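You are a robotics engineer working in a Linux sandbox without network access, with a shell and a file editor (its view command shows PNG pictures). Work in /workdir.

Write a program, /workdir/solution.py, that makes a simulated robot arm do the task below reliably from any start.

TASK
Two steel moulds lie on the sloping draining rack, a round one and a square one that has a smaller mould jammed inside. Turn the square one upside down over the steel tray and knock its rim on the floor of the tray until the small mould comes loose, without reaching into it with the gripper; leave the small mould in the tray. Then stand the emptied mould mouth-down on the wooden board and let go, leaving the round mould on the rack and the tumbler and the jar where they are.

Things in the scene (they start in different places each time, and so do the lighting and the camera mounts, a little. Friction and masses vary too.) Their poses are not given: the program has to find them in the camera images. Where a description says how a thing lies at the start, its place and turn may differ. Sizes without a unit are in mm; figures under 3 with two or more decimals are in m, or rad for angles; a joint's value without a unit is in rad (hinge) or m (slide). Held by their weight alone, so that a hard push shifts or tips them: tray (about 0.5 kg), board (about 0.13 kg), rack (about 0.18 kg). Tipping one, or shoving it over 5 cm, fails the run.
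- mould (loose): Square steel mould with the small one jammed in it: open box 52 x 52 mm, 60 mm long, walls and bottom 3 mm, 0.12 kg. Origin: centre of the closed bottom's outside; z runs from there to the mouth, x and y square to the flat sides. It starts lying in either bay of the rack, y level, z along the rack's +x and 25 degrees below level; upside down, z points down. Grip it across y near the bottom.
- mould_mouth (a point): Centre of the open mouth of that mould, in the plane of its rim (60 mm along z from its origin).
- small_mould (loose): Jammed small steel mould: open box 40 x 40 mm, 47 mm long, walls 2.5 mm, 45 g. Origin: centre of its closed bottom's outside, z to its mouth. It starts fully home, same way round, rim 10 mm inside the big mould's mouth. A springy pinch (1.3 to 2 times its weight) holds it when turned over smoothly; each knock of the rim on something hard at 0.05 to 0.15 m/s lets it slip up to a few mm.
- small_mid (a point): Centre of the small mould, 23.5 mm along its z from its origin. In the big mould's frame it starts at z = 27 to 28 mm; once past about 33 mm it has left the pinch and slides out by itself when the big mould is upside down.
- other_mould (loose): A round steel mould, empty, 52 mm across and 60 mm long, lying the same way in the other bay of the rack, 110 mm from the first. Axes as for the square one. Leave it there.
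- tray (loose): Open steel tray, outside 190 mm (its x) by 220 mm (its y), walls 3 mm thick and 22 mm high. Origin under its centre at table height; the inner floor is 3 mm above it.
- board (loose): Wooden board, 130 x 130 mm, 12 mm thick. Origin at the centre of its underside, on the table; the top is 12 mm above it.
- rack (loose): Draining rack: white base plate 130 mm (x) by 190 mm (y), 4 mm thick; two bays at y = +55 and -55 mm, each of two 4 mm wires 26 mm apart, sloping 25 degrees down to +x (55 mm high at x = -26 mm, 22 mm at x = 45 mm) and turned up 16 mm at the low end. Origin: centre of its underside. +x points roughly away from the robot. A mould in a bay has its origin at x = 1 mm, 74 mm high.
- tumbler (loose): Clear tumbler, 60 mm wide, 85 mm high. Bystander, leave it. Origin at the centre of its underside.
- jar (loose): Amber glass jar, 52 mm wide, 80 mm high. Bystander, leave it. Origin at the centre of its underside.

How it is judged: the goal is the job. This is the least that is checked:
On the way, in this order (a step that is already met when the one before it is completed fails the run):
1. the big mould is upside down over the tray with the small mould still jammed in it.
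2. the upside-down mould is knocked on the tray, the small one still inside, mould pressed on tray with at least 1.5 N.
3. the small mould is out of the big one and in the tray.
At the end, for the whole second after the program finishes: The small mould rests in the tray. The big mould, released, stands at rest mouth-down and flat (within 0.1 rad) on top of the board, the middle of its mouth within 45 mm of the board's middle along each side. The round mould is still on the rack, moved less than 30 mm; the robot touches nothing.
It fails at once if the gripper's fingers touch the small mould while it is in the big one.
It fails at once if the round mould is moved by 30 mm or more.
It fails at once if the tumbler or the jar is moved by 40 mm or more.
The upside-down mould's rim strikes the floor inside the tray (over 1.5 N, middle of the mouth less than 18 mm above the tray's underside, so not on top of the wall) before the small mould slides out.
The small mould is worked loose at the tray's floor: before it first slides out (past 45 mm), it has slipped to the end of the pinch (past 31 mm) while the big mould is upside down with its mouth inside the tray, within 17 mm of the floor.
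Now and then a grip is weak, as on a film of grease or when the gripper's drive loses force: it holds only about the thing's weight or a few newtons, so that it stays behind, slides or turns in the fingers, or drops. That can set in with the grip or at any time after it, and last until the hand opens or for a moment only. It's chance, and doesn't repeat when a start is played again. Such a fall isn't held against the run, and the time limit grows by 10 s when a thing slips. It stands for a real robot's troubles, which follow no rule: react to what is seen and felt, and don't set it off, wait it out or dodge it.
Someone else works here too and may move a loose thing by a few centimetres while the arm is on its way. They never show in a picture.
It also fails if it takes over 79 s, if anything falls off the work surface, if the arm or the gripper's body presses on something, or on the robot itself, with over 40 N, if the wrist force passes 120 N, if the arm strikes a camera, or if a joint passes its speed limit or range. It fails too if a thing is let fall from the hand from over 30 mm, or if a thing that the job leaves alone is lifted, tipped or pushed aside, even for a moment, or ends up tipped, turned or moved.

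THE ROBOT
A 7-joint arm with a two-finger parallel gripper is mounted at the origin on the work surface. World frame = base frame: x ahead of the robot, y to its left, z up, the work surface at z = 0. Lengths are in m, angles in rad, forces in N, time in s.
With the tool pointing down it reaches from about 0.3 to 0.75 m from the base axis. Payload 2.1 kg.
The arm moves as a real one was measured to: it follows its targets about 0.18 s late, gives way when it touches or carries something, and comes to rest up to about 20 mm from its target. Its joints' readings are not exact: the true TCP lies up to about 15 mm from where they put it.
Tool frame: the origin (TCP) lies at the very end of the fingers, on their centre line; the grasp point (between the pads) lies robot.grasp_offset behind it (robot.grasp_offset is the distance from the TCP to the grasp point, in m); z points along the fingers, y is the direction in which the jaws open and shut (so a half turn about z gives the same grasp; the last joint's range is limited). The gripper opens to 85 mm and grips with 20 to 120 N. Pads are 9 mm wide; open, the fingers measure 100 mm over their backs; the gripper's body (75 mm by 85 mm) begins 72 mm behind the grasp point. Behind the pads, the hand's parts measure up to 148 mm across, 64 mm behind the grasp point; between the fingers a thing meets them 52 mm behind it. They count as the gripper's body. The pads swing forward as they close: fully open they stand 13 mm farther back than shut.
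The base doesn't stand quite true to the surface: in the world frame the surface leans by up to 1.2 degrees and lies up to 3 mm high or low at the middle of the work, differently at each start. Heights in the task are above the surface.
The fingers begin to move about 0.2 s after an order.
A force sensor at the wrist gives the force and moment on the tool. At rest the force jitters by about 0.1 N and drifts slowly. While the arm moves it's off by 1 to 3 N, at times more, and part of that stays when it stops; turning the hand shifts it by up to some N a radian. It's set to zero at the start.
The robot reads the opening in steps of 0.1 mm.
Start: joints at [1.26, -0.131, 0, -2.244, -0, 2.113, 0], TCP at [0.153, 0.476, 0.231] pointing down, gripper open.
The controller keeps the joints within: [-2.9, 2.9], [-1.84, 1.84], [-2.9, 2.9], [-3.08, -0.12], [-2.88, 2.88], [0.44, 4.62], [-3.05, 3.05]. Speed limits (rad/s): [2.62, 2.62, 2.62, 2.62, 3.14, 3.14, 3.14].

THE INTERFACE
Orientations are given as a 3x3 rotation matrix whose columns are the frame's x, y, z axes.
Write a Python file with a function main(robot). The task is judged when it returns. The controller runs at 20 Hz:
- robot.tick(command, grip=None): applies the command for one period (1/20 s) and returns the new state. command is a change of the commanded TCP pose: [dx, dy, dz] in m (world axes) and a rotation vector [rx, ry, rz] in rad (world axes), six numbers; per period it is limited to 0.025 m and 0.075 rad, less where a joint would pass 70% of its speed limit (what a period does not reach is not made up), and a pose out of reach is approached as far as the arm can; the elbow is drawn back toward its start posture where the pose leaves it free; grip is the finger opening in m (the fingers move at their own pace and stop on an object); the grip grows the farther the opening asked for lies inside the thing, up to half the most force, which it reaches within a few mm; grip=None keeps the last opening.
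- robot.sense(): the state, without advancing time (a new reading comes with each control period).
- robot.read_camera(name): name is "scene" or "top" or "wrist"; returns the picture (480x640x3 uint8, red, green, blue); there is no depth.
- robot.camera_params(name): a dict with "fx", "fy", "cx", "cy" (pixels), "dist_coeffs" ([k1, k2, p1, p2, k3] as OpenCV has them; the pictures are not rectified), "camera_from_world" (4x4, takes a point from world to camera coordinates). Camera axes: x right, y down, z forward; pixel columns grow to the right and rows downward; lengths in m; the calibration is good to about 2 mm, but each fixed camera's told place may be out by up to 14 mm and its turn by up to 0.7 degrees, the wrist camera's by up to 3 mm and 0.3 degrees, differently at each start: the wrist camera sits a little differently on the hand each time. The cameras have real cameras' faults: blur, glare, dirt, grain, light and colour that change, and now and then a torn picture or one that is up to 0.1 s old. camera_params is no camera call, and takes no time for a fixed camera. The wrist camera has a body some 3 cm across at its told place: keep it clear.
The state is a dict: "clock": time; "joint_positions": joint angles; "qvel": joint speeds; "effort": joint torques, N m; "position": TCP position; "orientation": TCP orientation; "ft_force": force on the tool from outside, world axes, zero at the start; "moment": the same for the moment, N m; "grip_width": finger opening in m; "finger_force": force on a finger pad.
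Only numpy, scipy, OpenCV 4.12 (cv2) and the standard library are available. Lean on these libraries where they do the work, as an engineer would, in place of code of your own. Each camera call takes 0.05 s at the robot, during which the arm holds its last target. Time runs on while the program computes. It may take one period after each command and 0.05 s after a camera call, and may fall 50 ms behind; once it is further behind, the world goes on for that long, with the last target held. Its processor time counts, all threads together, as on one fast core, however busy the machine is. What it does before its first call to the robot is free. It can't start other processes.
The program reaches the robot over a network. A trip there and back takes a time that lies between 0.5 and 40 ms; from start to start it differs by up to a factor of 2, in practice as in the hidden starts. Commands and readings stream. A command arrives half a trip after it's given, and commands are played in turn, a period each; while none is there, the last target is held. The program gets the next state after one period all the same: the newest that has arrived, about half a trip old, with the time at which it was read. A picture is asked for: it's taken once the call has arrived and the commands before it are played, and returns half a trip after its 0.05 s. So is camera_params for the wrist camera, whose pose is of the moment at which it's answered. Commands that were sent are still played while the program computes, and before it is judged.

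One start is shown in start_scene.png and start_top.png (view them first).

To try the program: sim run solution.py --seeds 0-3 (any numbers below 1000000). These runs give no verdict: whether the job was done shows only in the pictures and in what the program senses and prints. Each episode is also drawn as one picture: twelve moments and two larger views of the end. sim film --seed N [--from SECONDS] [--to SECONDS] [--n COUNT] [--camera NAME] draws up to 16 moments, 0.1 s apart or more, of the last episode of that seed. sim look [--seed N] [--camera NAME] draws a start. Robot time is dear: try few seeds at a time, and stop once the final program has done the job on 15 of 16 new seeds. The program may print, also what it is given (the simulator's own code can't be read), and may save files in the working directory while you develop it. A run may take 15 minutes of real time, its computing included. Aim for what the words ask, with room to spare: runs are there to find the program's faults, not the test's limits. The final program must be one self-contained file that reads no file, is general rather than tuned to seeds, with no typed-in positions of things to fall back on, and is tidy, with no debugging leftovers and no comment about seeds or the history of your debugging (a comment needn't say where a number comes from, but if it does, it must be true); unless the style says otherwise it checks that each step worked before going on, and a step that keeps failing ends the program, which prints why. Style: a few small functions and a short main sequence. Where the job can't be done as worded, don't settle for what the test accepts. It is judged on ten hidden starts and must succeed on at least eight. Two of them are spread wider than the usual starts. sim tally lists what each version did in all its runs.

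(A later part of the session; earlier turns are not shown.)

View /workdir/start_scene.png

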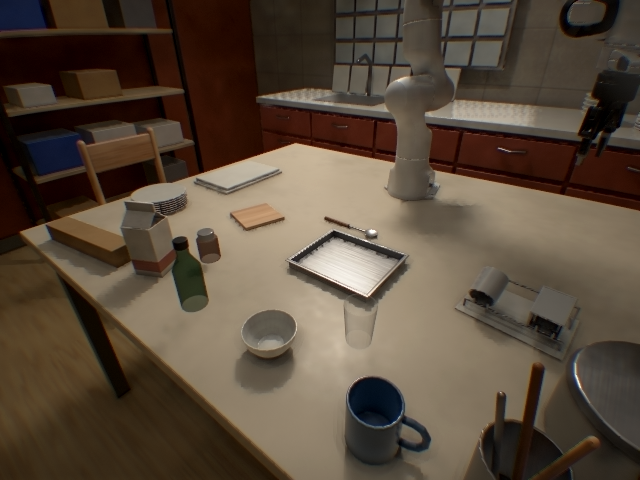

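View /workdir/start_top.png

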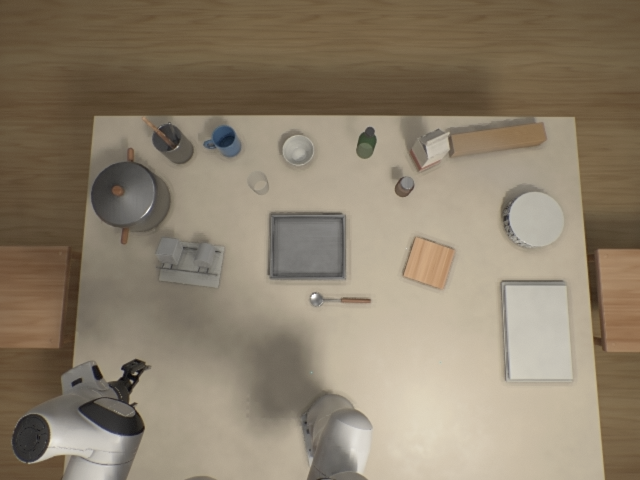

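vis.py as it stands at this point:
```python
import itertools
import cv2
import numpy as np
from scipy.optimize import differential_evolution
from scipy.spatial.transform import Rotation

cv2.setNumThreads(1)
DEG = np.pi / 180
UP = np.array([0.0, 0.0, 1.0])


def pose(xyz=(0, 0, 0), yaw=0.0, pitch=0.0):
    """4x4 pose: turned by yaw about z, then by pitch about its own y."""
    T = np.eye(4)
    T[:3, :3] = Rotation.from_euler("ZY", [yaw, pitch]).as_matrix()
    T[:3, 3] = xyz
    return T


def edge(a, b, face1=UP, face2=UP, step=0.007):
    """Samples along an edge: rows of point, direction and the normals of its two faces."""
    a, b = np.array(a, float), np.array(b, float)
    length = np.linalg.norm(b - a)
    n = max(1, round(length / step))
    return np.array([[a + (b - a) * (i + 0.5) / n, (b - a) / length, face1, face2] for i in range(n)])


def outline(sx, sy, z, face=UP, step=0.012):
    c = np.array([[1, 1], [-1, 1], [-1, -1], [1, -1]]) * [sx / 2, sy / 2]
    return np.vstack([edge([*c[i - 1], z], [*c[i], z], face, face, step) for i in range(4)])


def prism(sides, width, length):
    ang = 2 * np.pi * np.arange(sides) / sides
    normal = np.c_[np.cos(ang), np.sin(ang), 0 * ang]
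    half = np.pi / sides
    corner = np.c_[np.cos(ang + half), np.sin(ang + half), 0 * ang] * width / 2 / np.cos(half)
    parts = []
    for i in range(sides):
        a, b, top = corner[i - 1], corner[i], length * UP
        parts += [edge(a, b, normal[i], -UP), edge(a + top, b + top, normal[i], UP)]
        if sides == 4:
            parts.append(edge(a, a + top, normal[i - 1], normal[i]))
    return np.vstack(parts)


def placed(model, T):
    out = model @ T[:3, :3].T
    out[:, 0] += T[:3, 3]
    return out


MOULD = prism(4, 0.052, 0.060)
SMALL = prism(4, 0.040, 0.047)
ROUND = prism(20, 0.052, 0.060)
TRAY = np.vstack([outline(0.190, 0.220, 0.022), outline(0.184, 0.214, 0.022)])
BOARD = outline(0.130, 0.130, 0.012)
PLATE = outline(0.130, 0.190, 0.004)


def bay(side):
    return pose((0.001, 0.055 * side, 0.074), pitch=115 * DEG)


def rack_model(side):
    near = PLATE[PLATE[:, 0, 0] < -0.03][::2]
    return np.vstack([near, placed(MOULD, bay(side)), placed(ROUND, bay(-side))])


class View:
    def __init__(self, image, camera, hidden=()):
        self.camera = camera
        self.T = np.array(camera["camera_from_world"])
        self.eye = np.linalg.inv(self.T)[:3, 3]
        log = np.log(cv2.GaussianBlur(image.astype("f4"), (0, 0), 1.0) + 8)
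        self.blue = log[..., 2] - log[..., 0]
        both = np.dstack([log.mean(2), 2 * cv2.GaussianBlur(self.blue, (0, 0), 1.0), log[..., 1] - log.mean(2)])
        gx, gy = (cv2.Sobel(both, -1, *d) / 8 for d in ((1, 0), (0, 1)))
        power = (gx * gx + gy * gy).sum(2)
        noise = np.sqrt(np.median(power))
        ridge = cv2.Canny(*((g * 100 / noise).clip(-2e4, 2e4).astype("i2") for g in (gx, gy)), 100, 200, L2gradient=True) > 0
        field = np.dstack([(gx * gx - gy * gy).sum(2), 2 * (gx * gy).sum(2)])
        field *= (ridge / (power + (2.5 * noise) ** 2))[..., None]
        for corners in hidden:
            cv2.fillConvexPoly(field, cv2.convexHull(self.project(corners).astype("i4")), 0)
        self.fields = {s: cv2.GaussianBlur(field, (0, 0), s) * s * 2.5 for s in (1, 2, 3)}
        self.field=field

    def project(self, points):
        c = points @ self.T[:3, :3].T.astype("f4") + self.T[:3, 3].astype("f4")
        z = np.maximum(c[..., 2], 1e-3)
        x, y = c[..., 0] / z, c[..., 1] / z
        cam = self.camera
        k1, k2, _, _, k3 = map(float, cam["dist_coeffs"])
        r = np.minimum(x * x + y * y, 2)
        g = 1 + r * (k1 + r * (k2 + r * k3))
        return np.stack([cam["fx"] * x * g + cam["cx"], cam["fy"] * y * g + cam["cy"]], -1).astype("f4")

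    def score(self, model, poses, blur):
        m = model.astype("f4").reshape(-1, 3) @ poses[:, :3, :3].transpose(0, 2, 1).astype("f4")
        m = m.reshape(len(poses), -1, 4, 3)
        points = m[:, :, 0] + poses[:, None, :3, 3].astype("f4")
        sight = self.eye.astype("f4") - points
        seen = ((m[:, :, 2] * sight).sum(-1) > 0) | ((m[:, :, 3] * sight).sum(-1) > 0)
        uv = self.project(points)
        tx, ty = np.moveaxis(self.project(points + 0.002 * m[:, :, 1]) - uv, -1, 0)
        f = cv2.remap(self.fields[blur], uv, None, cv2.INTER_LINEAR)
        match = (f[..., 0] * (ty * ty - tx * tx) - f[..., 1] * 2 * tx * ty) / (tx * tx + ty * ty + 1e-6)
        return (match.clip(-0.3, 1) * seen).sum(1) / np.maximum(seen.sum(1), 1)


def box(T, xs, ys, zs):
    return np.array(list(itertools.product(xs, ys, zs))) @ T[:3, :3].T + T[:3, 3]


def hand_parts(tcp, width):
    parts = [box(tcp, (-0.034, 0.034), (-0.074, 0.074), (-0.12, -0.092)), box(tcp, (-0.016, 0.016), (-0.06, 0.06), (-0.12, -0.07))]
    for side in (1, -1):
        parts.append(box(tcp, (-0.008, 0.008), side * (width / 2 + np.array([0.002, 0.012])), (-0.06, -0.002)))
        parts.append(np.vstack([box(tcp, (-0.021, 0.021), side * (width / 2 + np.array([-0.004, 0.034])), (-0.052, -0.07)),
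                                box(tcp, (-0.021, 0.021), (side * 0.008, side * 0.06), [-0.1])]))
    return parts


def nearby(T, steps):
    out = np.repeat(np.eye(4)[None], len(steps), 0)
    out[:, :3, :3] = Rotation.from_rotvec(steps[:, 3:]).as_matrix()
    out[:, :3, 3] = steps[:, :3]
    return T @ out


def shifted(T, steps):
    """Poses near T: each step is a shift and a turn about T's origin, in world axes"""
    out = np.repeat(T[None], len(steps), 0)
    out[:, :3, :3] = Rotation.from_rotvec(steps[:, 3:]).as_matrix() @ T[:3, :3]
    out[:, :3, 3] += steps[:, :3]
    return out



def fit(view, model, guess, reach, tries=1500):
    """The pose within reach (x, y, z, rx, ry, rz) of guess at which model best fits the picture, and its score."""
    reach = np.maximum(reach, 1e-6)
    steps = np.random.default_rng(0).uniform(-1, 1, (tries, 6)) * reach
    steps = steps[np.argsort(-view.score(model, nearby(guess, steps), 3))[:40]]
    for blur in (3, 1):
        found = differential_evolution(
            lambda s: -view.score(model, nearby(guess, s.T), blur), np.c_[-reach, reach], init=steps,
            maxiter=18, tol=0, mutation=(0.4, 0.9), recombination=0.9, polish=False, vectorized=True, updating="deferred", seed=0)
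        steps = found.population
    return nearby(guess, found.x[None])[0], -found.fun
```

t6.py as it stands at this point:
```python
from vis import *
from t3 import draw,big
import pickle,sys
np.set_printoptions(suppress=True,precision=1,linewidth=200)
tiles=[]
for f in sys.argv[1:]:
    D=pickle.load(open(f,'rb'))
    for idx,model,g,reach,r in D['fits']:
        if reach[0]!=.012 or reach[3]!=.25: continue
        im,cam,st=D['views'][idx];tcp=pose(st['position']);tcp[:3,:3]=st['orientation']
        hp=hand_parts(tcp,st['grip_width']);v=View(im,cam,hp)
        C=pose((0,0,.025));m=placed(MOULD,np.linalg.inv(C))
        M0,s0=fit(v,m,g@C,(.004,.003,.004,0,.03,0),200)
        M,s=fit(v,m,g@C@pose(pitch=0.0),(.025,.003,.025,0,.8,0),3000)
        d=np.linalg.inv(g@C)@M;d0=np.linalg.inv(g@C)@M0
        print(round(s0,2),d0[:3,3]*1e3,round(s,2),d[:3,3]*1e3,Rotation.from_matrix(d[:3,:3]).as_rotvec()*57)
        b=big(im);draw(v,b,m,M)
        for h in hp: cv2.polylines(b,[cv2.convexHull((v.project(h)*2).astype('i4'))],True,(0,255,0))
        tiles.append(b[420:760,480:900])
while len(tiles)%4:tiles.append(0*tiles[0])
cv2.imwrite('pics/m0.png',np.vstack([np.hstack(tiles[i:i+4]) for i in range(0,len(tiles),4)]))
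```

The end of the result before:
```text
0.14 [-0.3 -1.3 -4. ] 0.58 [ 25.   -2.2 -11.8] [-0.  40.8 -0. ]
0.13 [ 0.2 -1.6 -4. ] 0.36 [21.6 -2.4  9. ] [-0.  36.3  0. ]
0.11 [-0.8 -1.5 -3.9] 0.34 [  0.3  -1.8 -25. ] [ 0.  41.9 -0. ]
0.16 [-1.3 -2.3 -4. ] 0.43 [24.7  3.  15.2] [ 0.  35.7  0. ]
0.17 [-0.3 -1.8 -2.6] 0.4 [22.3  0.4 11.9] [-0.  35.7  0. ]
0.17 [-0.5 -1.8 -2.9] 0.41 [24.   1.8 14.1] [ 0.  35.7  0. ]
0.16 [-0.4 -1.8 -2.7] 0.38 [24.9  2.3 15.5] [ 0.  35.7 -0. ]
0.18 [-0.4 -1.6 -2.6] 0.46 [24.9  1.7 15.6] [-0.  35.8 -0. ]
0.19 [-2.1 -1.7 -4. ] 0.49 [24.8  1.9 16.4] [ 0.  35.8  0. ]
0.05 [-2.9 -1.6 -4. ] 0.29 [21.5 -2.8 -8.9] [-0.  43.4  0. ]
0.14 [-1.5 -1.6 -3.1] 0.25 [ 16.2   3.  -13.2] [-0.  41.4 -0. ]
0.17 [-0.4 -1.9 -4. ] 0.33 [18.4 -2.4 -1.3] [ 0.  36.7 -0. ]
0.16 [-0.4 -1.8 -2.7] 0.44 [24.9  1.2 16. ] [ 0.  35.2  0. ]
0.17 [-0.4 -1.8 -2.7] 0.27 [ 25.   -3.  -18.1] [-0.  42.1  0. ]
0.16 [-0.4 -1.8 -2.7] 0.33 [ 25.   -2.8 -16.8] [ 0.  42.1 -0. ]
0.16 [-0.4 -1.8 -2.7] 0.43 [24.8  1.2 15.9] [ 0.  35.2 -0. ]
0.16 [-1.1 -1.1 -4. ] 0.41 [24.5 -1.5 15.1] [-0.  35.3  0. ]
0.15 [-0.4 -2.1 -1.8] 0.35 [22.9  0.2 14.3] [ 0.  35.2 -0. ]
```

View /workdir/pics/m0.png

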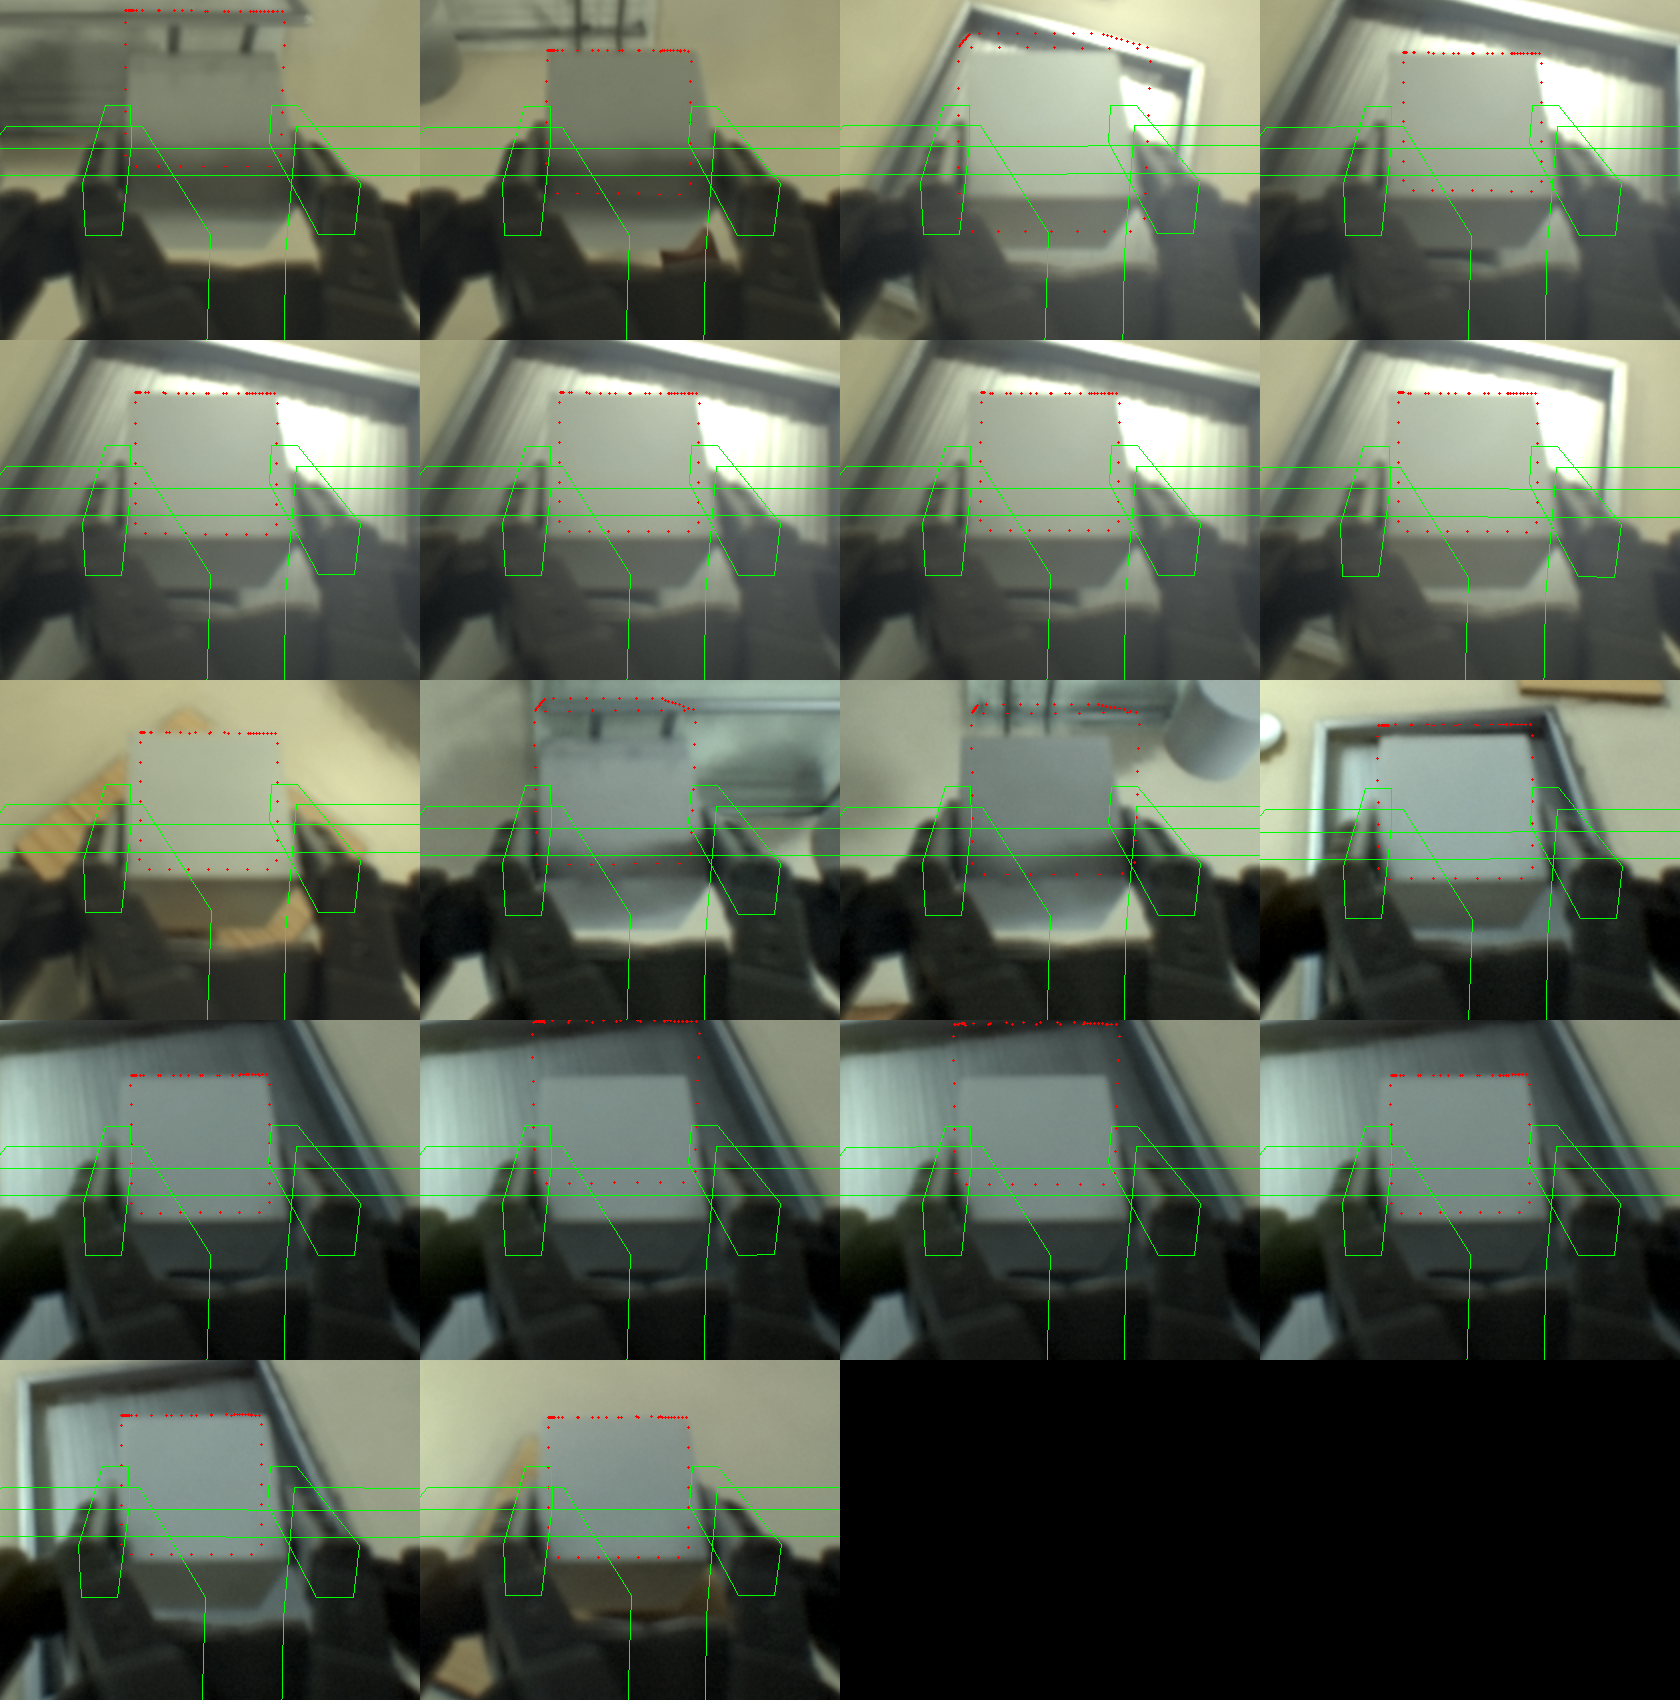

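```bash
cd /workdir; python3 - <<'E'
s=open('vis.py').read()
i=s.index('def hand_parts');j=s.index('def nearby')
s=s[:i]+'''def hand_outline(tcp, width):
    """The hand as the wrist camera sees it: a polygon in the plane of the fingers."""
    w = width / 2
    half = np.array([(0, 0.012, -0.079), (0, w, -0.05), (0, w + 0.002, 0), (0, w + 0.014, 0),
                     (0, w + 0.022, -0.044), (0, w + 0.042, -0.046), (0, 0.09, -0.1), (0, 0.09, -0.15)])
    return np.vstack([half, half[::-1] * [1, -1, 1]]) @ tcp[:3, :3].T + tcp[:3, 3]


'''+s[j:]
s=s.replace("cv2.fillConvexPoly(field, cv2.convexHull(self.project(corners).astype(\"i4\")), 0)","cv2.fillPoly(field, [self.project(corners).astype(\"i4\")], 0)")
i=s.index('    def score');j=s.index('def box')
s=s[:i]+'''    def score(self, model, poses, blur):
        """How well the picture's edges follow the model's visible edges at each pose, from about 0 to 1."""
        seen_from = (self.T @ poses).astype("f4")
        parts = (seen_from[:, :3, :3].reshape(-1, 3) @ model.transpose(2, 1, 0).reshape(3, -1).astype("f4"))
        point, along, face1, face2 = parts.reshape(len(poses), 3, 4, -1).transpose(2, 1, 0, 3)
        point = point + seen_from[:, :3, 3].T[..., None]
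        facing = -np.minimum((face1 * point).sum(0), (face2 * point).sum(0)) / np.sqrt((point * point).sum(0))
        tx, ty = along[:2] - point[:2] * (along[2] / point[2])
        length = np.sqrt(tx * tx + ty * ty) + 1e-6
        weight = (4 * facing).clip(0, 1) * np.minimum(length, 1)
        f = cv2.remap(self.fields[blur], *self.pixels(*point), cv2.INTER_LINEAR)
        match = (f[..., 0] * (ty * ty - tx * tx) - f[..., 1] * 2 * tx * ty) / length ** 2
        return (match.clip(-0.3, 1) * weight).sum(1) / (weight.sum(1) + 1)


'''+s[j:]
i=s.index('    def project');j=s.index('    def score')
s=s[:i]+'''    def pixels(self, x, y, z):
        cam = self.camera
        k1, k2, _, _, k3 = map(float, cam["dist_coeffs"])
        z = np.maximum(z, 1e-3)
        x, y = x / z, y / z
        r = np.minimum(x * x + y * y, 2)
        bend = 1 + r * (k1 + r * (k2 + r * k3))
        return float(cam["fx"]) * x * bend + float(cam["cx"]), float(cam["fy"]) * y * bend + float(cam["cy"])

    def project(self, points):
        in_camera = points @ self.T[:3, :3].T + self.T[:3, 3]
        return np.stack(self.pixels(*np.moveaxis(in_camera, -1, 0)), -1).astype("f4")

'''+s[j:]
open('vis.py','w').write(s)
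s=open('t6.py').read()
s=s.replace("hand_parts(tcp,st['grip_width'])","[hand_outline(tcp,st['grip_width'])]").replace("cv2.convexHull((v.project(h)*2).astype('i4'))","(v.project(h)*2).astype('i4')")
open('t6.py','w').write(s)
E
python3 t6.py data/r_*
```

View /workdir/pics/m0.png

```text
0.28 [-2.9 -1.5 -3.8] 0.33 [14.6 -1.4 -3.9] [0.  0.2 0. ]
0.29 [-1.1 -1.5 -4. ] 0.33 [ 2.8 -2.  -3.9] [ 0. 14. -0.]
0.43 [-1.1 -1.  -4. ] 0.36 [17.9 -1.3 -2.5] [-0.  45.3 -0. ]
0.47 [-1.  -2.2 -3.8] 0.47 [-1.  -2.2 -3.8] [0.  0.1 0. ]
0.49 [-1.1 -2.  -3.8] 0.44 [19.1 -2.2  4.2] [ 0.  39.9  0. ]
0.48 [-1.1 -2.  -3.8] 0.48 [-1.  -2.  -3.8] [-0.   0.1  0. ]
0.48 [-1.  -2.  -3.7] 0.48 [-1.1 -2.  -3.8] [ 0.   0.1 -0. ]
0.55 [ 0.2 -1.3 -1.9] 0.55 [ 0.2 -1.3 -1.9] [-0.  -0.3  0. ]
0.52 [-1.3 -1.6 -3.2] 0.48 [18.2 -1.7  6.3] [ 0. 37.  0.]
0.33 [ 0.9 -1.1  1.8] 0.37 [16.3 -1.6 -7.9] [ 0.  20.6  0. ]
0.39 [ 0.2 -1.4 -0.8] 0.39 [ 0.2 -1.4 -0.8] [ 0.  -1.2  0. ]
0.49 [ 0.9 -2.  -2.5] 0.49 [ 0.9 -1.8 -2.5] [-0.   0.4  0. ]
0.48 [-1.  -2.1 -3.6] 0.48 [-0.9 -2.1 -3.6] [ 0.  -0.2  0. ]
0.49 [-0.8 -2.  -3.4] 0.49 [-0.9 -2.1 -3.6] [ 0.  -0.2  0. ]
0.48 [-0.8 -2.  -3.3] 0.48 [-0.8 -2.  -3.4] [-0.  -0.2  0. ]
0.49 [-0.8 -2.1 -3.6] 0.49 [-0.8 -2.  -3.5] [ 0.  -0.3  0. ]
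0.5 [ 0.8 -0.8 -1.6] 0.5 [ 0.8 -0.8 -1.7] [-0.   0.4 -0. ]
0.48 [-0.1 -2.2 -1.6] 0.48 [-0.1 -2.2 -1.6] [ 0.  -0.4  0. ]
```

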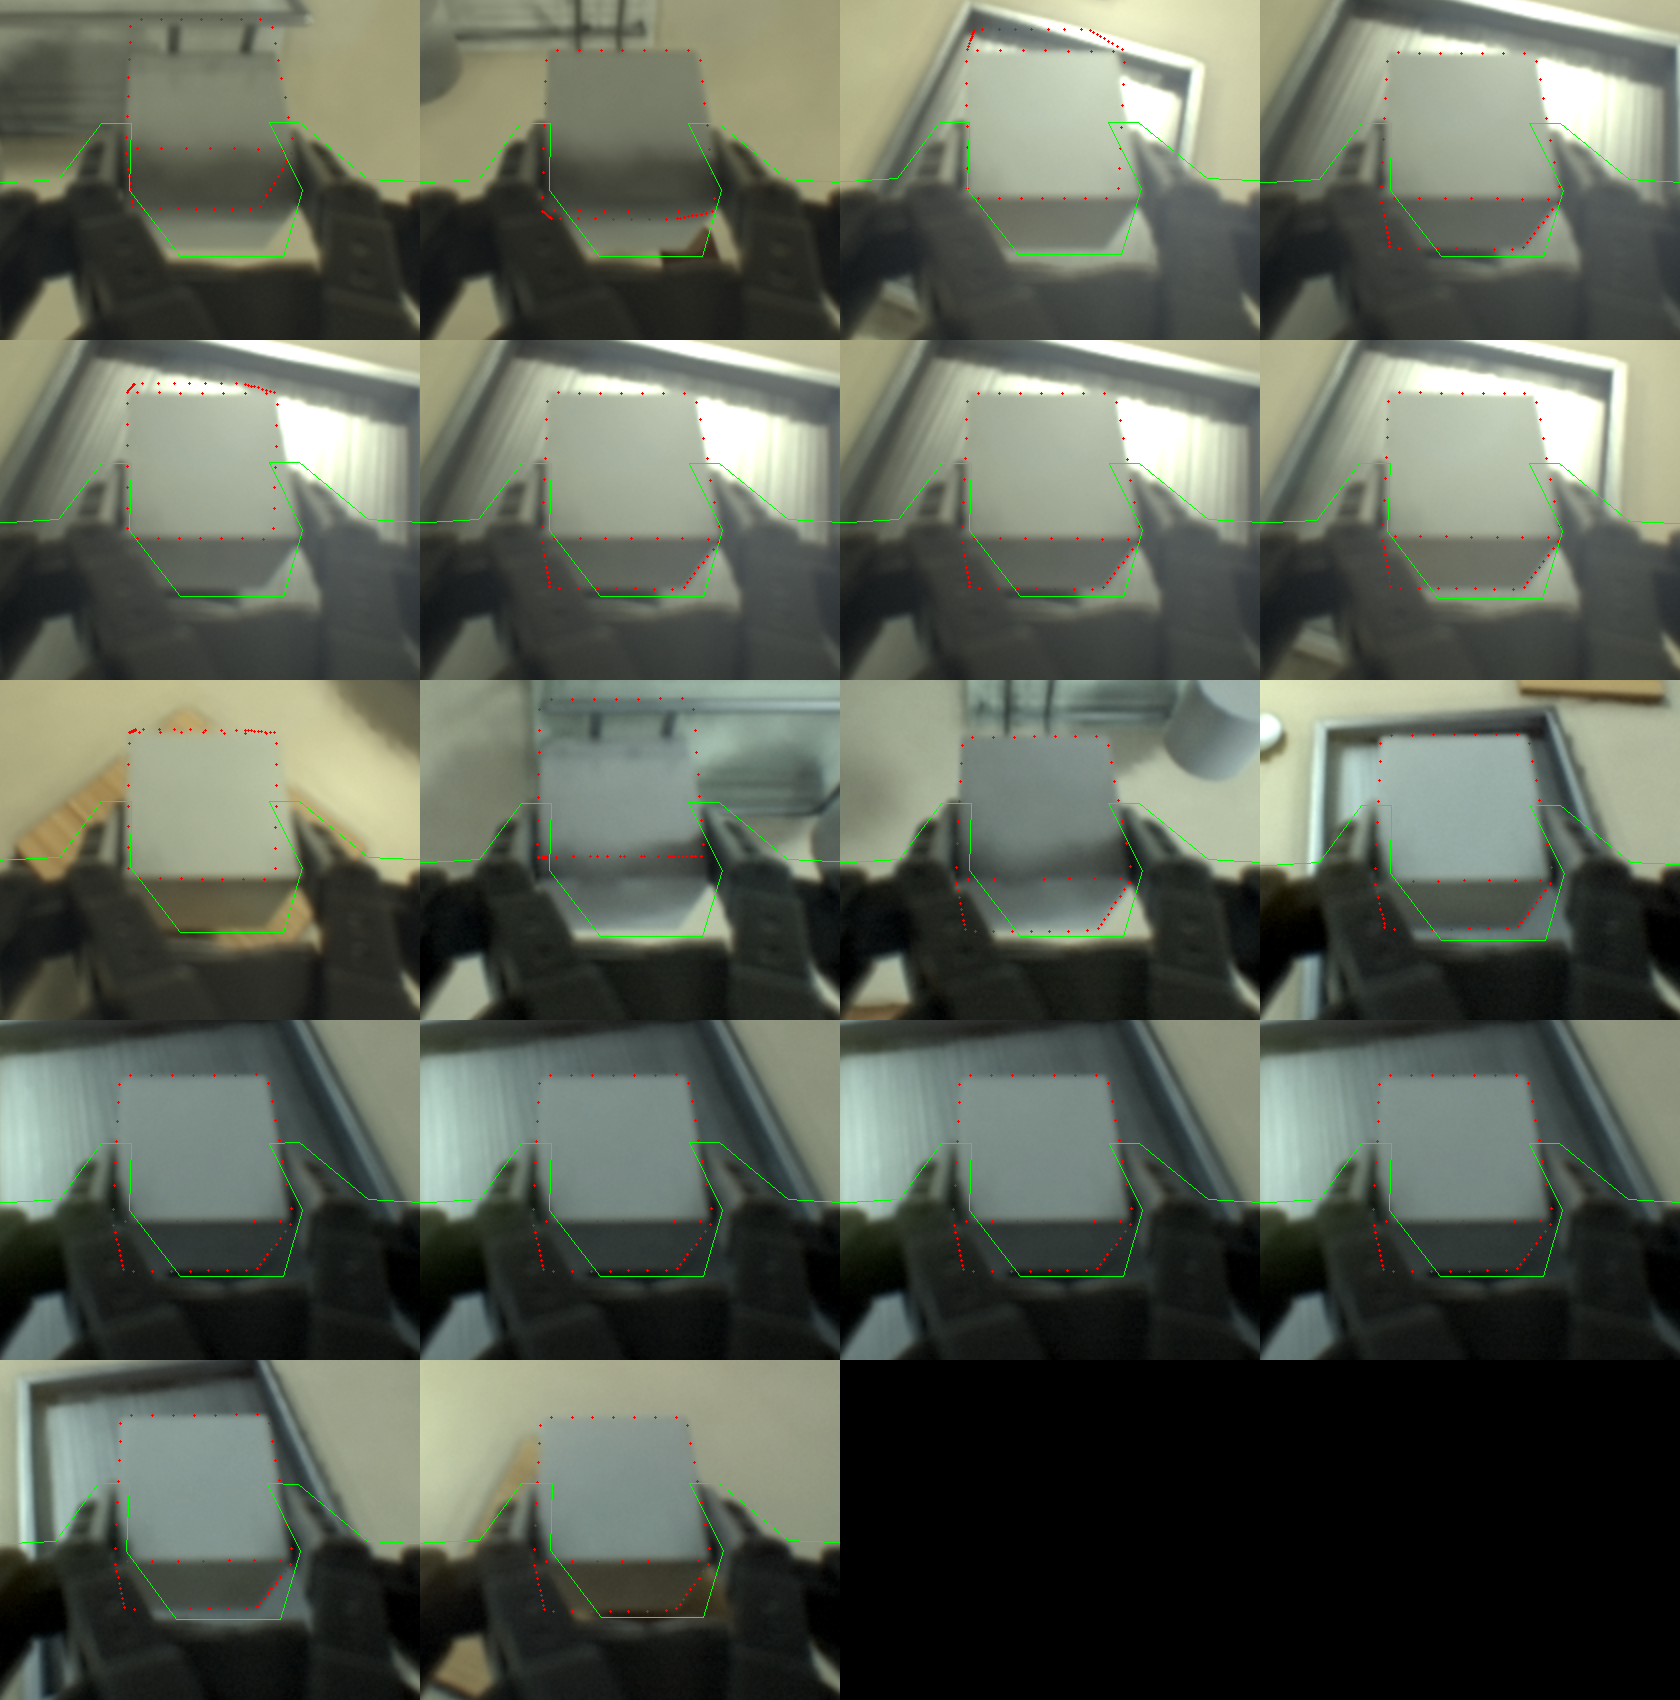

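```bash
cd /workdir; cat > solution.py <<'E'
"""Knock the small mould out of the square one into the tray, then stand the square one on the board.

The top camera gives rough places. Everything that is touched is then measured with the wrist camera, by fitting
its edges to the picture. Poses are 4x4 matrices; the square mould's frame has its origin at the point gripped.
"""
import cv2
import numpy as np
from numpy.linalg import inv, norm
from scipy.optimize import differential_evolution
from scipy.spatial.transform import Rotation

cv2.setNumThreads(1)

DEG = np.pi / 180
UP = np.array([0.0, 0.0, 1.0])
WIDTH = 0.052
TO_BOTTOM, TO_RIM = 0.018, 0.042    # from the point gripped
OPEN, SHUT = 0.085, 0.030
KNOCK_SPEED, KNOCK_HEIGHT, KNOCKS = 0.125, 0.025, 8


class Failed(Exception):
    """The job can't go on."""


class Slipped(Exception):
    """The mould has to be found and gripped anew."""


# Geometry

def pose(xyz=(0, 0, 0), yaw=0.0, pitch=0.0):
    """Turned by yaw about z, then by pitch about its own y."""
    T = np.eye(4)
    T[:3, :3] = Rotation.from_euler("ZY", [yaw, pitch]).as_matrix()
    T[:3, 3] = xyz
    return T


def motions(steps):
    """Poses from rows of shift and rotation vector."""
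    T = np.tile(np.eye(4), (len(steps), 1, 1))
    T[:, :3, :3] = Rotation.from_rotvec(steps[:, 3:]).as_matrix()
    T[:, :3, 3] = steps[:, :3]
    return T


def gap(goal, now):
    """Shift and rotation vector, in world axes, that take now to goal."""
    return np.r_[goal[:3, 3] - now[:3, 3], Rotation.from_matrix(goal[:3, :3] @ now[:3, :3].T).as_rotvec()]


def raised(T, height):
    return pose(height * UP) @ T


def bearing(T):
    return np.arctan2(T[1, 3], T[0, 3])


def heading(T):
    """Yaw of a pose whose y axis is level."""
    return np.arctan2(-T[0, 1], T[1, 1])


# Edge models: one row per sample, holding its place, its direction and the normals of the two faces that meet there

def edge(a, b, face1, face2, step):
    n = max(1, round(norm(b - a) / step))
    return np.array([[a + (b - a) * (i + 0.5) / n, (b - a) / norm(b - a), face1, face2] for i in range(n)])


def rectangle(sx, sy, z):
    corner = np.array([[1, 1, 1], [-1, 1, 1], [-1, -1, 1], [1, -1, 1]]) * [sx / 2, sy / 2, z]
    return np.vstack([edge(corner[i - 1], corner[i], UP, UP, 0.012) for i in range(4)])


def prism(sides, width, z0, z1):
    half = np.pi / sides
    rows = []
    for angle in 2 * half * np.arange(sides):
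        before, a, face, b = (pose(yaw=angle + k * half)[:3, 0] for k in (-2, -1, 0, 1))
        a, b = (c * width / 2 / np.cos(half) for c in (a, b))
        rows += [edge(a + z * UP, b + z * UP, face, end, 0.008) for z, end in ((z0, -UP), (z1, UP))]
        if sides == 4:
            rows.append(edge(a + z0 * UP, a + z1 * UP, before, face, 0.008))
    return np.vstack(rows)


def placed(model, T):
    out = model @ T[:3, :3].T
    out[:, 0] += T[:3, 3]
    return out


STANDING = pose((0, 0, TO_RIM), pitch=np.pi)
LYING = pose(((TO_BOTTOM - TO_RIM) / 2, 0, WIDTH / 2), pitch=np.pi / 2)
BAYS = [pose((0.001, y, 0.074), pitch=115 * DEG) @ pose(TO_BOTTOM * UP) for y in (0.055, -0.055)]
MOULD = prism(4, WIDTH, -TO_BOTTOM, TO_RIM)
ROUND = prism(20, WIDTH, -TO_BOTTOM, TO_RIM)
SMALL = prism(4, 0.040, 0.003, 0.050)
TRAY = rectangle(0.187, 0.217, 0.022)
BOARD = rectangle(0.130, 0.130, 0.012)
PLATE = rectangle(0.130, 0.190, 0.004)
RACKS = [np.vstack([PLATE[PLATE[:, 0, 0] < -0.03][::2], placed(MOULD, BAYS[i]), placed(ROUND, BAYS[1 - i])])
         for i in (0, 1)]


# Seeing

class View:
    """A picture, reduced to the directions of its edges, leaving out the hidden polygon."""

    def __init__(self, image, camera, hidden=None):
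        self.camera = camera
        self.from_world = np.array(camera["camera_from_world"])
        log = np.log(cv2.GaussianBlur(image.astype("f4"), (0, 0), 1.0) + 8)
        self.blueness = log[..., 2] - log[..., 0]
        grey = cv2.transform(log, np.full((1, 3), 1 / 3))
        channels = cv2.merge([grey, 2 * cv2.GaussianBlur(self.blueness, (0, 0), 1.0), log[..., 1] - grey])
        gx, gy = cv2.Sobel(channels, -1, 1, 0), cv2.Sobel(channels, -1, 0, 1)
        xx, yy, xy = (cv2.transform(product, np.ones((1, 3))) for product in (gx * gx, gy * gy, gx * gy))
        grain = np.sqrt(np.median((xx + yy)[::4, ::4])) + 0.002
        ridge = cv2.Canny(*((g * 100 / grain).clip(-2e4, 2e4).astype("i2") for g in (gx, gy)), 100, 200, L2gradient=True)
        if hidden is not None:
            cv2.fillPoly(ridge, [self.project(hidden).astype("i4")], 0)
        strength = (ridge > 0) / (xx + yy + (2.5 * grain) ** 2)
        doubled_angle = cv2.merge([(xx - yy) * strength, 2 * xy * strength])
        self.edges = {blur: cv2.GaussianBlur(doubled_angle, (0, 0), blur) * blur * 2.5 for blur in (1, 3)}

    def pixels(self, x, y, z):
        fx, fy, cx, cy = (float(self.camera[key]) for key in ("fx", "fy", "cx", "cy"))
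        k1, k2, _, _, k3 = map(float, self.camera["dist_coeffs"])
        x, y = x / np.maximum(z, 1e-3), y / np.maximum(z, 1e-3)
        r2 = np.minimum(x * x + y * y, 2)
        bend = 1 + r2 * (k1 + r2 * (k2 + r2 * k3))
        return fx * x * bend + cx, fy * y * bend + cy

    def project(self, points):
        in_camera = points @ self.from_world[:3, :3].T + self.from_world[:3, 3]
        return np.stack(self.pixels(*np.moveaxis(in_camera, -1, 0)), -1).astype("f4")

    def score(self, model, poses, blur=1):
        """For each pose, about the share of the model's visible edges that the picture has too."""
        T = (self.from_world @ poses).astype("f4")
        turned = T[:, :3, :3].reshape(-1, 3) @ model.T.reshape(3, -1).astype("f4")
        point, along, face1, face2 = turned.reshape(len(T), 3, 4, -1).transpose(2, 1, 0, 3)
        point = point + T[:, :3, 3].T[..., None]
        facing = -np.minimum((face1 * point).sum(0), (face2 * point).sum(0)) / norm(point, axis=0)
        tx, ty = along[:2] - point[:2] * (along[2] / point[2])
        length = np.sqrt(tx * tx + ty * ty) + 1e-6
        weight = (4 * facing).clip(0, 1) * np.minimum(length, 1)
        found = cv2.remap(self.edges[blur], *self.pixels(*point), cv2.INTER_LINEAR)
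        match = (found[..., 0] * (ty * ty - tx * tx) - found[..., 1] * 2 * tx * ty) / length ** 2
        return (match.clip(-0.3, 1) * weight).sum(1) / (weight.sum(1) + 6)


def fit(view, model, guess, reach, tries=2000):
    """Score and pose of the best fit within reach (shift and turn, in guess's own axes) of guess."""
    def cost(steps, blur):
        return -view.score(model, guess @ motions(steps.T), blur)

    reach = np.maximum(reach, 1e-6)
    steps = np.random.default_rng(0).uniform(-reach, reach, (tries, 6))
    costs = np.concatenate([cost(part.T, 3) for part in np.array_split(steps, 1 + tries // 500)])
    steps = steps[np.argsort(costs)[:40]]
    for blur in (3, 1):
        best = differential_evolution(cost, np.c_[-reach, reach], (blur,), init=steps, maxiter=16, tol=0, seed=0,
                                      mutation=(0.4, 0.9), recombination=0.9, polish=False,
                                      vectorized=True, updating="deferred")
        steps = best.population
    return -best.fun, guess @ motions(best.x[None])[0]


def survey(view, size, height, tint, taken):
    """Score and pose of the rectangle that is bluer (tint 1) or redder (-1) than the table around it."""
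    cell = 0.004
    X, Y = np.mgrid[0.1:0.95:cell, -0.7:0.7:cell]
    plan = tint * cv2.remap(view.blueness, view.project(np.dstack([X, Y, 0 * X + height])), None, cv2.INTER_LINEAR)
    slope = np.dstack(np.gradient(plan))
    free = (np.abs(np.hypot(X, Y) - 0.56) < 0.27) & (X > 0.2)
    for other in taken:
        free &= np.hypot(X - other[0, 3], Y - other[1, 3]) > 0.13
    yaws = np.arange(-55, 56, 5) * DEG
    scores = np.zeros((len(yaws), *X.shape))
    for score, yaw in zip(scores, yaws):
        axes = pose(yaw=yaw)[:2, :2]
        local = np.dstack(np.mgrid[-40:41, -40:41]) * cell @ axes
        for i in (0, 1):
            across, along = local[..., i], local[..., 1 - i]
            sides = -np.sign(across) * np.exp(-((abs(across) - size[i] / 2) / cell) ** 2) * (abs(along) < size[1 - i] / 2)
            rise = np.tanh(slope @ axes[:, i] / 0.012).astype("f4")
            score += cv2.filter2D(rise, -1, sides / abs(sides).sum()) * free / 2
    k, i, j = np.unravel_index(scores.argmax(), scores.shape)
    return scores.max(), pose((X[i, j], Y[i, j], 0), yaws[k])


# Moving

class Arm:
    """Steers the measured TCP. hold is the mould's pose in the tool frame while it is gripped."""

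    def __init__(self, robot):
        self.robot = robot
        self.state = robot.sense()
        self.goals = [self.tcp] * 5     # the arm runs four periods behind the last
        self.hold = None

    @property
    def tcp(self):
        T = pose(self.state["position"])
        T[:3, :3] = self.state["orientation"]
        return T

    @property
    def goal(self):
        return self.goals[-1]

    def tick(self, step=np.zeros(6), gain=0.0, grip=None):
        """Advance the goal by step, and make up a share of the lag that friction and load leave."""
        goal = motions(step[None])[0] @ self.goal
        goal[:3, 3] = self.goal[:3, 3] + step[:3]
        self.goals = self.goals[1:] + [goal]
        self.state = self.robot.tick(step + gain * gap(self.goals[0], self.tcp), grip)
        if self.hold is not None and self.state["grip_width"] < WIDTH - 0.006:
            raise Slipped("the mould left the fingers")

    def wait(self, seconds, grip=None):
        for _ in range(round(seconds * 20)):
            self.tick(grip=grip)

    def move(self, goal, speed=0.3, within=None):
        """Go straight to goal, closely if slowly; then settle to within that distance, if one is given."""
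        whole = gap(goal, self.goal)
        seconds = 1.5 * max(norm(whole[:3]) / speed, norm(whole[3:]) / 1.0, 0.15)
        t = np.linspace(0, 1, round(seconds * 20) + 1)
        slow = speed <= 0.12
        for part in np.diff(t * t * (3 - 2 * t)):
            self.tick(part * whole, gain=0.1 * slow)
        if within is None:
            return
        for n in range(30):
            off = gap(goal, self.tcp)
            if n > 5 and norm(off[:3]) < within and norm(off[3:]) < 10 * within:
                return
            self.tick(gain=0.12 * (slow or n > 3))
        if norm(off[:3]) > within + 0.01:
            raise Failed("the arm does not reach its goal")

    def touch_down(self):
        """Lower the hand until it feels the surface, and stop pressing."""
        forces = []
        for n in range(45):
            self.tick(np.r_[-0.0015 * UP, 0, 0, 0], gain=np.array([0.1, 0.1, 0, 0.1, 0.1, 0.1]))
            forces.append(self.state["ft_force"][2])
            if n > 4 and forces[-1] - np.median(forces[-16:]) > 4:
                return self.move(raised(self.goal, self.tcp[2, 3] - self.goal[2, 3]))
        raise Failed("no surface was felt under the mould")

    def look(self):
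        self.wait(0.15)
        w = self.state["grip_width"] / 2
        half = np.array([(0, 0.012, -0.079), (0, w, -0.05), (0, w + 0.002, 0), (0, w + 0.014, 0),
                         (0, w + 0.022, -0.044), (0, w + 0.042, -0.046), (0, 0.09, -0.1), (0, 0.09, -0.15)])
        hand = np.vstack([half, half[::-1] * [1, -1, 1]]) @ self.tcp[:3, :3].T + self.tcp[:3, 3]
        return View(self.robot.read_camera("wrist"), self.robot.camera_params("wrist"), hand)

    def grasp_pose(self, mould, lean):
        """The TCP for a grip across the mould's y, the fingers at the angle lean to its axis."""
        return mould @ pose(pitch=lean) @ pose(self.robot.grasp_offset * UP, yaw=np.pi)


# The job

def find(arm, name, models, guess, reach):
    """Which of the models the wrist camera sees near guess, and its pose."""
    for _ in range(3):
        view = arm.look()
        fits = [fit(view, model, guess, (reach, reach, reach / 3.5, 0, 0, 0.2), int(reach * 40000)) for model in models]
        which = np.argmax([score for score, _ in fits])
        print(name, [round(f[0],2) for f in fits], gap(fits[which][1],guess), arm.state['clock']) #DBG
        if fits[which][0] > 0.18:
            return which, fits[which][1]
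    raise Failed(f"the wrist camera does not find the {name}")


def find_things(robot):
    """Rough poses of the tray, the board and the rack."""
    for _ in range(3):
        view = View(robot.read_camera("top"), robot.camera_params("top"))
        scores, poses = [], []
        for size, height, tint in (((0.13, 0.13), 0.012, -1), ((0.19, 0.22), 0.02, 1), ((0.13, 0.19), 0.004, 1)):
            score, found = survey(view, size, height, tint, poses)
            scores.append(score)
            poses.append(found)
        print('survey',np.array(scores),[p[:2,3] for p in poses]) #DBG
        if min(scores) > 0.5:
            return poses
    raise Failed("the top camera does not find the board, the tray and the rack")


def grip(arm, mould, lean):
    """Close on the mould from above and lift it clear."""
    arm.move(arm.grasp_pose(mould, lean), 0.1, within=0.002)
    arm.wait(0.9, SHUT)
    arm.hold = inv(arm.tcp) @ mould
    arm.hold[1, 3] = 0
    print('grip',arm.state['grip_width'],arm.state['finger_force'],arm.state['joint_positions'],arm.state['clock']) #DBG
    arm.move(raised(arm.goal, 0.06), 0.08)
    arm.move(raised(arm.goal, 0.15 - (arm.goal @ arm.hold)[2, 3]))


def pick_from_rack(arm, rack):
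    arm.move(rack @ pose((0.04, 0, 0.19), pitch=175 * DEG) @ pose(yaw=np.pi), 0.4, within=0.02)
    bay, rack = find(arm, "rack", RACKS, rack, 0.07)
    for _ in range(3):
        arm.move(raised(arm.grasp_pose(rack @ BAYS[bay], 50 * DEG), 0.07), within=0.006)
        before, rack = rack, find(arm, "rack", [RACKS[bay]], rack, 0.045)[1]
        if norm(gap(rack, before)[:3]) < 0.012:
            return grip(arm, rack @ BAYS[bay], 50 * DEG)
    raise Failed("the rack is not seen twice in the same place")


def carry(arm, thing, way, height, back=0.0, **how):
    """Hold the mould mouth-down, its rim at height over thing or some way back; the hand leans across the reach."""
    spot = pose(thing[:3, 3], bearing(thing) - way * np.pi / 2) @ pose((back, 0, height))
    arm.move(spot @ STANDING @ inv(arm.hold), **how)


def check_hold(arm):
    """See where the mould sits in the fingers, in case it has slid or turned."""
    view = arm.look()
    mould = arm.tcp @ arm.hold
    unmoved = fit(view, MOULD, mould, (0.005, 0.004, 0.006, 0, 0.05, 0), 200)[0]
    score = 0 #DBG
    if unmoved < 0.33:
        score, seen = max((fit(view, MOULD, mould @ pose(pitch=turn * DEG), (0.022, 0.003, 0.022, 0, 0.2, 0))
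                           for turn in (-20, 0, 20, 40, 60)), key=lambda f: f[0])
        if score > unmoved + 0.12:
            arm.hold = inv(arm.tcp) @ seen
            print('HOLD CHANGED', gap(seen,mould)) #DBG
    print('hold',round(unmoved,2),round(score,2),arm.state['finger_force'],arm.state['clock']) #DBG


def lower_onto(arm, name, model, thing, way, top):
    """Rest the rim on the middle of thing, whose surface is at the height top; returns thing's pose."""
    carry(arm, thing, way, top + 0.045, 0.05, speed=0.2, within=0.02)
    thing = find(arm, name, [model], thing, 0.045)[1]
    check_hold(arm)
    carry(arm, thing, way, top + 0.02, speed=0.1, within=0.004)
    arm.touch_down()
    print('touch',(arm.tcp@arm.hold)[2,3]-TO_RIM-top-thing[2,3],arm.state['joint_positions'],arm.state['clock']) #DBG
    return thing


def knock(arm):
    """Starting from the floor, strike the rim on it a number of times."""
    floor = arm.tcp[2, 3]
    top = raised(arm.goal, KNOCK_HEIGHT)
    for _ in range(KNOCKS):
        arm.move(top, 0.2)
        heights = [arm.tcp[2, 3]]
        while len(heights) < 12 and (len(heights) < 4 or heights[-1] < floor + 0.6 * KNOCK_HEIGHT):
            arm.tick()
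            heights.append(arm.tcp[2, 3])
        if min(heights) < floor - 0.007:
            raise Slipped("the mould slid in the fingers")
        for _ in range(14):
            arm.tick(np.r_[-KNOCK_SPEED / 20 * UP, 0, 0, 0])
            if arm.tcp[2, 3] < floor + 0.010 and arm.goal[2, 3] < floor - 0.015:
                break
    arm.move(top, 0.2)
    arm.move(raised(top, 0.045), 0.06)


def small_is_out(arm, tray):
    score = fit(arm.look(), SMALL, tray, (0.06, 0.07, 0.008, 0, 0, np.pi / 4), 8000)[0]
    print('small',round(score,2),arm.state['clock']) #DBG
    return score > 0.35


def empty_into(arm, tray, way):
    for attempt in range(3):
        carry(arm, tray, way, 0.12, 0.16, within=0.02)
        tray = find(arm, "tray", [TRAY], tray, 0.07)[1]
        if small_is_out(arm, tray):
            return
        check_hold(arm)
        if attempt < 2:
            tray = lower_onto(arm, "tray", TRAY, tray, way, 0.003)
            knock(arm)
    raise Failed("the small mould does not come out")


def stand_on(arm, board, way):
    carry(arm, board, way, 0.11, 0.15, within=0.02)
    board = find(arm, "board", [BOARD], board, 0.07)[1]
    board = lower_onto(arm, "board", BOARD, board, way, 0.012)
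    mould, arm.hold = arm.tcp @ arm.hold, None
    arm.wait(0.8, OPEN)
    arm.move(raised(arm.goal, 0.08), 0.12, within=0.02)
    print('final',fit(arm.look(), MOULD, mould, (0.015, 0.015, 0.008, 0, 0, 0.2))[0]) #DBG
    board = find(arm, "board", [BOARD], board, 0.045)[1]


def main(robot):
    np.set_printoptions(suppress=True, precision=3, linewidth=200, legacy='1.25') #DBG
    arm = Arm(robot)
    board, tray, rack = find_things(robot)
    way = 1 if tray[1, 3] > rack[1, 3] else -1
    pick_from_rack(arm, rack)
    empty_into(arm, tray, way)
    stand_on(arm, board, way)
E
cat > show.py <<'E'
import sys,pickle,cv2,numpy as np
from solution import View,placed
def draw(v,img,model,T,col=(0,0,255),S=2):
    m=placed(model,T);s=np.linalg.inv(v.from_world)[:3,3]-m[:,0];seen=((m[:,2]*s).sum(1)>0)|((m[:,3]*s).sum(1)>0)
    for p in v.project(m[seen,0]): cv2.circle(img,tuple(((p+.5)*S).astype(int)),2,col,-1)
def big(im,S=2): return cv2.resize(np.clip(im[...,::-1]*(120/np.median(im[:300])),0,255).astype('u1'),None,fx=S,fy=S)
def sheet(tiles,n=4):
    while len(tiles)%n:tiles.append(0*tiles[0])
    cv2.imwrite('pics/m0.png',np.vstack([np.hstack(tiles[i:i+n]) for i in range(0,len(tiles),n)]))
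def tile(D,i):
    im,cam,st=D['views'][i];v=View(im,cam);b=big(im);txt='%.1f'%st['clock']
    for k,(idx,model,g,reach,r) in enumerate(sorted([x for x in D['fits'] if x[0]==i],key=lambda x:-x[4][0])[:3]):
        if k<2: draw(v,b,model,r[1],[(0,0,255),(0,255,0)][k])
        txt+=' %.2f'%r[0]
    b=cv2.resize(b[160:760,340:1000],None,fx=.6,fy=.6,interpolation=cv2.INTER_AREA);cv2.putText(b,txt,(5,20),0,.6,(255,255,255),2);return b
if __name__=='__main__':
  tiles=[];t0=float(sys.argv[2]) if len(sys.argv)>2 else 0;t1=float(sys.argv[3]) if len(sys.argv)>3 else 999
  D=pickle.load(open(sys.argv[1],'rb'))
  sheet([tile(D,i) for i,(im,cam,st) in enumerate(D['views']) if cam['fx']<300 and t0<st['clock']<t1])
E
mkdir old; mv data/r_* old; cat solution.py rec.py > dev.py; sim run dev.py --seeds 2-3
```

```text
seed 2: ran (34.37 s, 1.57 s of it while the program computed)
  peaks (forces smoothed over 0.04 s; joint_speed as a share of its limit): {'wrist_N': 56.19, 'joint_speed': 0.45}; upsets: ['tray was moved 19 mm at 13.8 s']
  printed:
    survey [0.994 0.813 0.916] [array([0.552, 0.344]), array([0.536, 0.096]), array([ 0.392, -0.216])]
    rack [0.43, 0.2] [-0.003 -0.012 -0.002  0.    -0.     0.019] 4.0333
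    rack [0.36] [ 0.002  0.002  0.001 -0.    -0.    -0.009] 5.3
    grip 0.050806000000000004 61.957402227271814 [-0.328  0.07  -0.109 -2.691 -0.286  3.014  0.448] 8.8583
    tray [0.53] [-0.005 -0.01  -0.009 -0.    -0.     0.007] 12.6583
    small 0.2 12.9167
    hold 0.3 0.38 61.968546569987666 13.125
    tray [0.45] [ 0.016 -0.009  0.003  0.    -0.     0.009] 14.7917
    hold 0.32 0.37 61.97080600486515 15.0
    touch -6.915384416345417e-05 [-0.46   0.619  0.294 -1.975  0.762  2.085  0.693] 17.95
    tray [0.57] [ 0.004 -0.015  0.008  0.     0.    -0.009] 28.2
    small 0.3 28.4583
    hold 0.31 0.37 62.37296195164845 28.6667
    tray [0.4] [-0.01   0.01  -0.002 -0.     0.    -0.019] 30.2
    hold 0.35 0 62.377342742937 30.4667
    Traceback (most recent call last):
      File "/workdir/dev.py", line 433, in main
        try: _main(_R(robot))
             ~~~~~^^^^^^^^^^^
      File "/workdir/dev.py", line 412, in main
        empty_into(arm, tray, way)
        ~~~~~~~~~~^^^^^^^^^^^^^^^^
      File "/workdir/dev.py", line 390, in empty_into
        tray = lower_onto(arm, "tray", TRAY, tray, way, 0.003)
      File "/workdir/dev.py", line 350, in lower_onto
        carry(arm, thing, way, top + 0.02, speed=0.1, within=0.004)
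        ~~~~~^^^^^^^^^^^^^^^^^^^^^^^^^^^^^^^^^^^^^^^^^^^^^^^^^^^^^^
      File "/workdir/dev.py", line 327, in carry
        arm.move(spot @ STANDING @ inv(arm.hold), **how)
        ~~~~~~~~^^^^^^^^^^^^^^^^^^^^^^^^^^^^^^^^^^^^^^^^
      File "/workdir/dev.py", line 248, in move
        raise Failed("the arm does not reach its goal")
    program.Failed: the arm does not reach its goal
    
    data/r_223643100.pkl
seed 3: ran (55.03 s, 1.78 s of it while the program computed)
  peaks (forces smoothed over 0.04 s; joint_speed as a share of its limit): {'wrist_N': 23.19, 'joint_speed': 0.34}; upsets: ['tray was moved 25 mm at 2.3 s']
  printed:
    survey [0.998 0.638 0.841] [array([0.36 , 0.364]), array([ 0.48 , -0.024]), array([ 0.536, -0.296])]
    rack [0.21, 0.36] [ 0.002  0.005 -0.    -0.    -0.     0.039] 4.35
    rack [0.38] [-0.     0.002 -0.003  0.    -0.     0.01 ] 5.6333
    grip 0.05187 8.476093449862674 [-0.583  0.477  0.007 -2.021  0.361  2.692 -0.966] 8.3417
    tray [0.52] [-0.005  0.024 -0.002 -0.    -0.     0.037] 12.9417
    small 0.22 13.15
    hold 0.28 0.29 62.94372506439686 13.425
    tray [0.4] [ 0.01   0.018 -0.013  0.    -0.     0.025] 15.25
    hold 0.32 0.36 63.009376565460116 15.4583
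    touch 0.0073108624421693936 [-0.597  0.491  0.285 -2.193  0.811  2.123  0.551] 18.3333
    tray [0.55] [-0.005 -0.024 -0.008  0.    -0.    -0.017] 28.7833
    small 0.27 28.9917
    hold 0.28 0.34 63.107406574432176 29.2583
    tray [0.43] [-0.     0.031  0.003  0.    -0.    -0.004] 30.8417
    hold 0.25 0.3 63.111978862650986 31.05
    touch 0.010624385184859305 [-0.608  0.484  0.311 -2.214  0.806  2.139  0.545] 33.5583
    tray [0.42] [-0.003 -0.032  0.02  -0.     0.     0.003] 44.2583
    small 0.4 44.4583
    board [0.49] [ 0.011  0.007 -0.012 -0.    -0.     0.024] 46.9667
    board [0.39] [-0.001  0.002  0.005 -0.     0.     0.002] 48.375
    hold 0.29 0.38 62.93426665116385 48.5833
    touch -0.0021000856706835606 [ 0.099  0.553  0.374 -2.088  0.74   2.129  0.649] 51.1667
    final 0.3133591115474701
    board [0.36] [-0.006  0.007 -0.013 -0.    -0.     0.006] 53.625
    data/r_223691007.pkl
seed 2 drawn, picture: /workdir/pics/film_24_2.png
seed 3 drawn, picture: /workdir/pics/film_24_3.png
2 run
```

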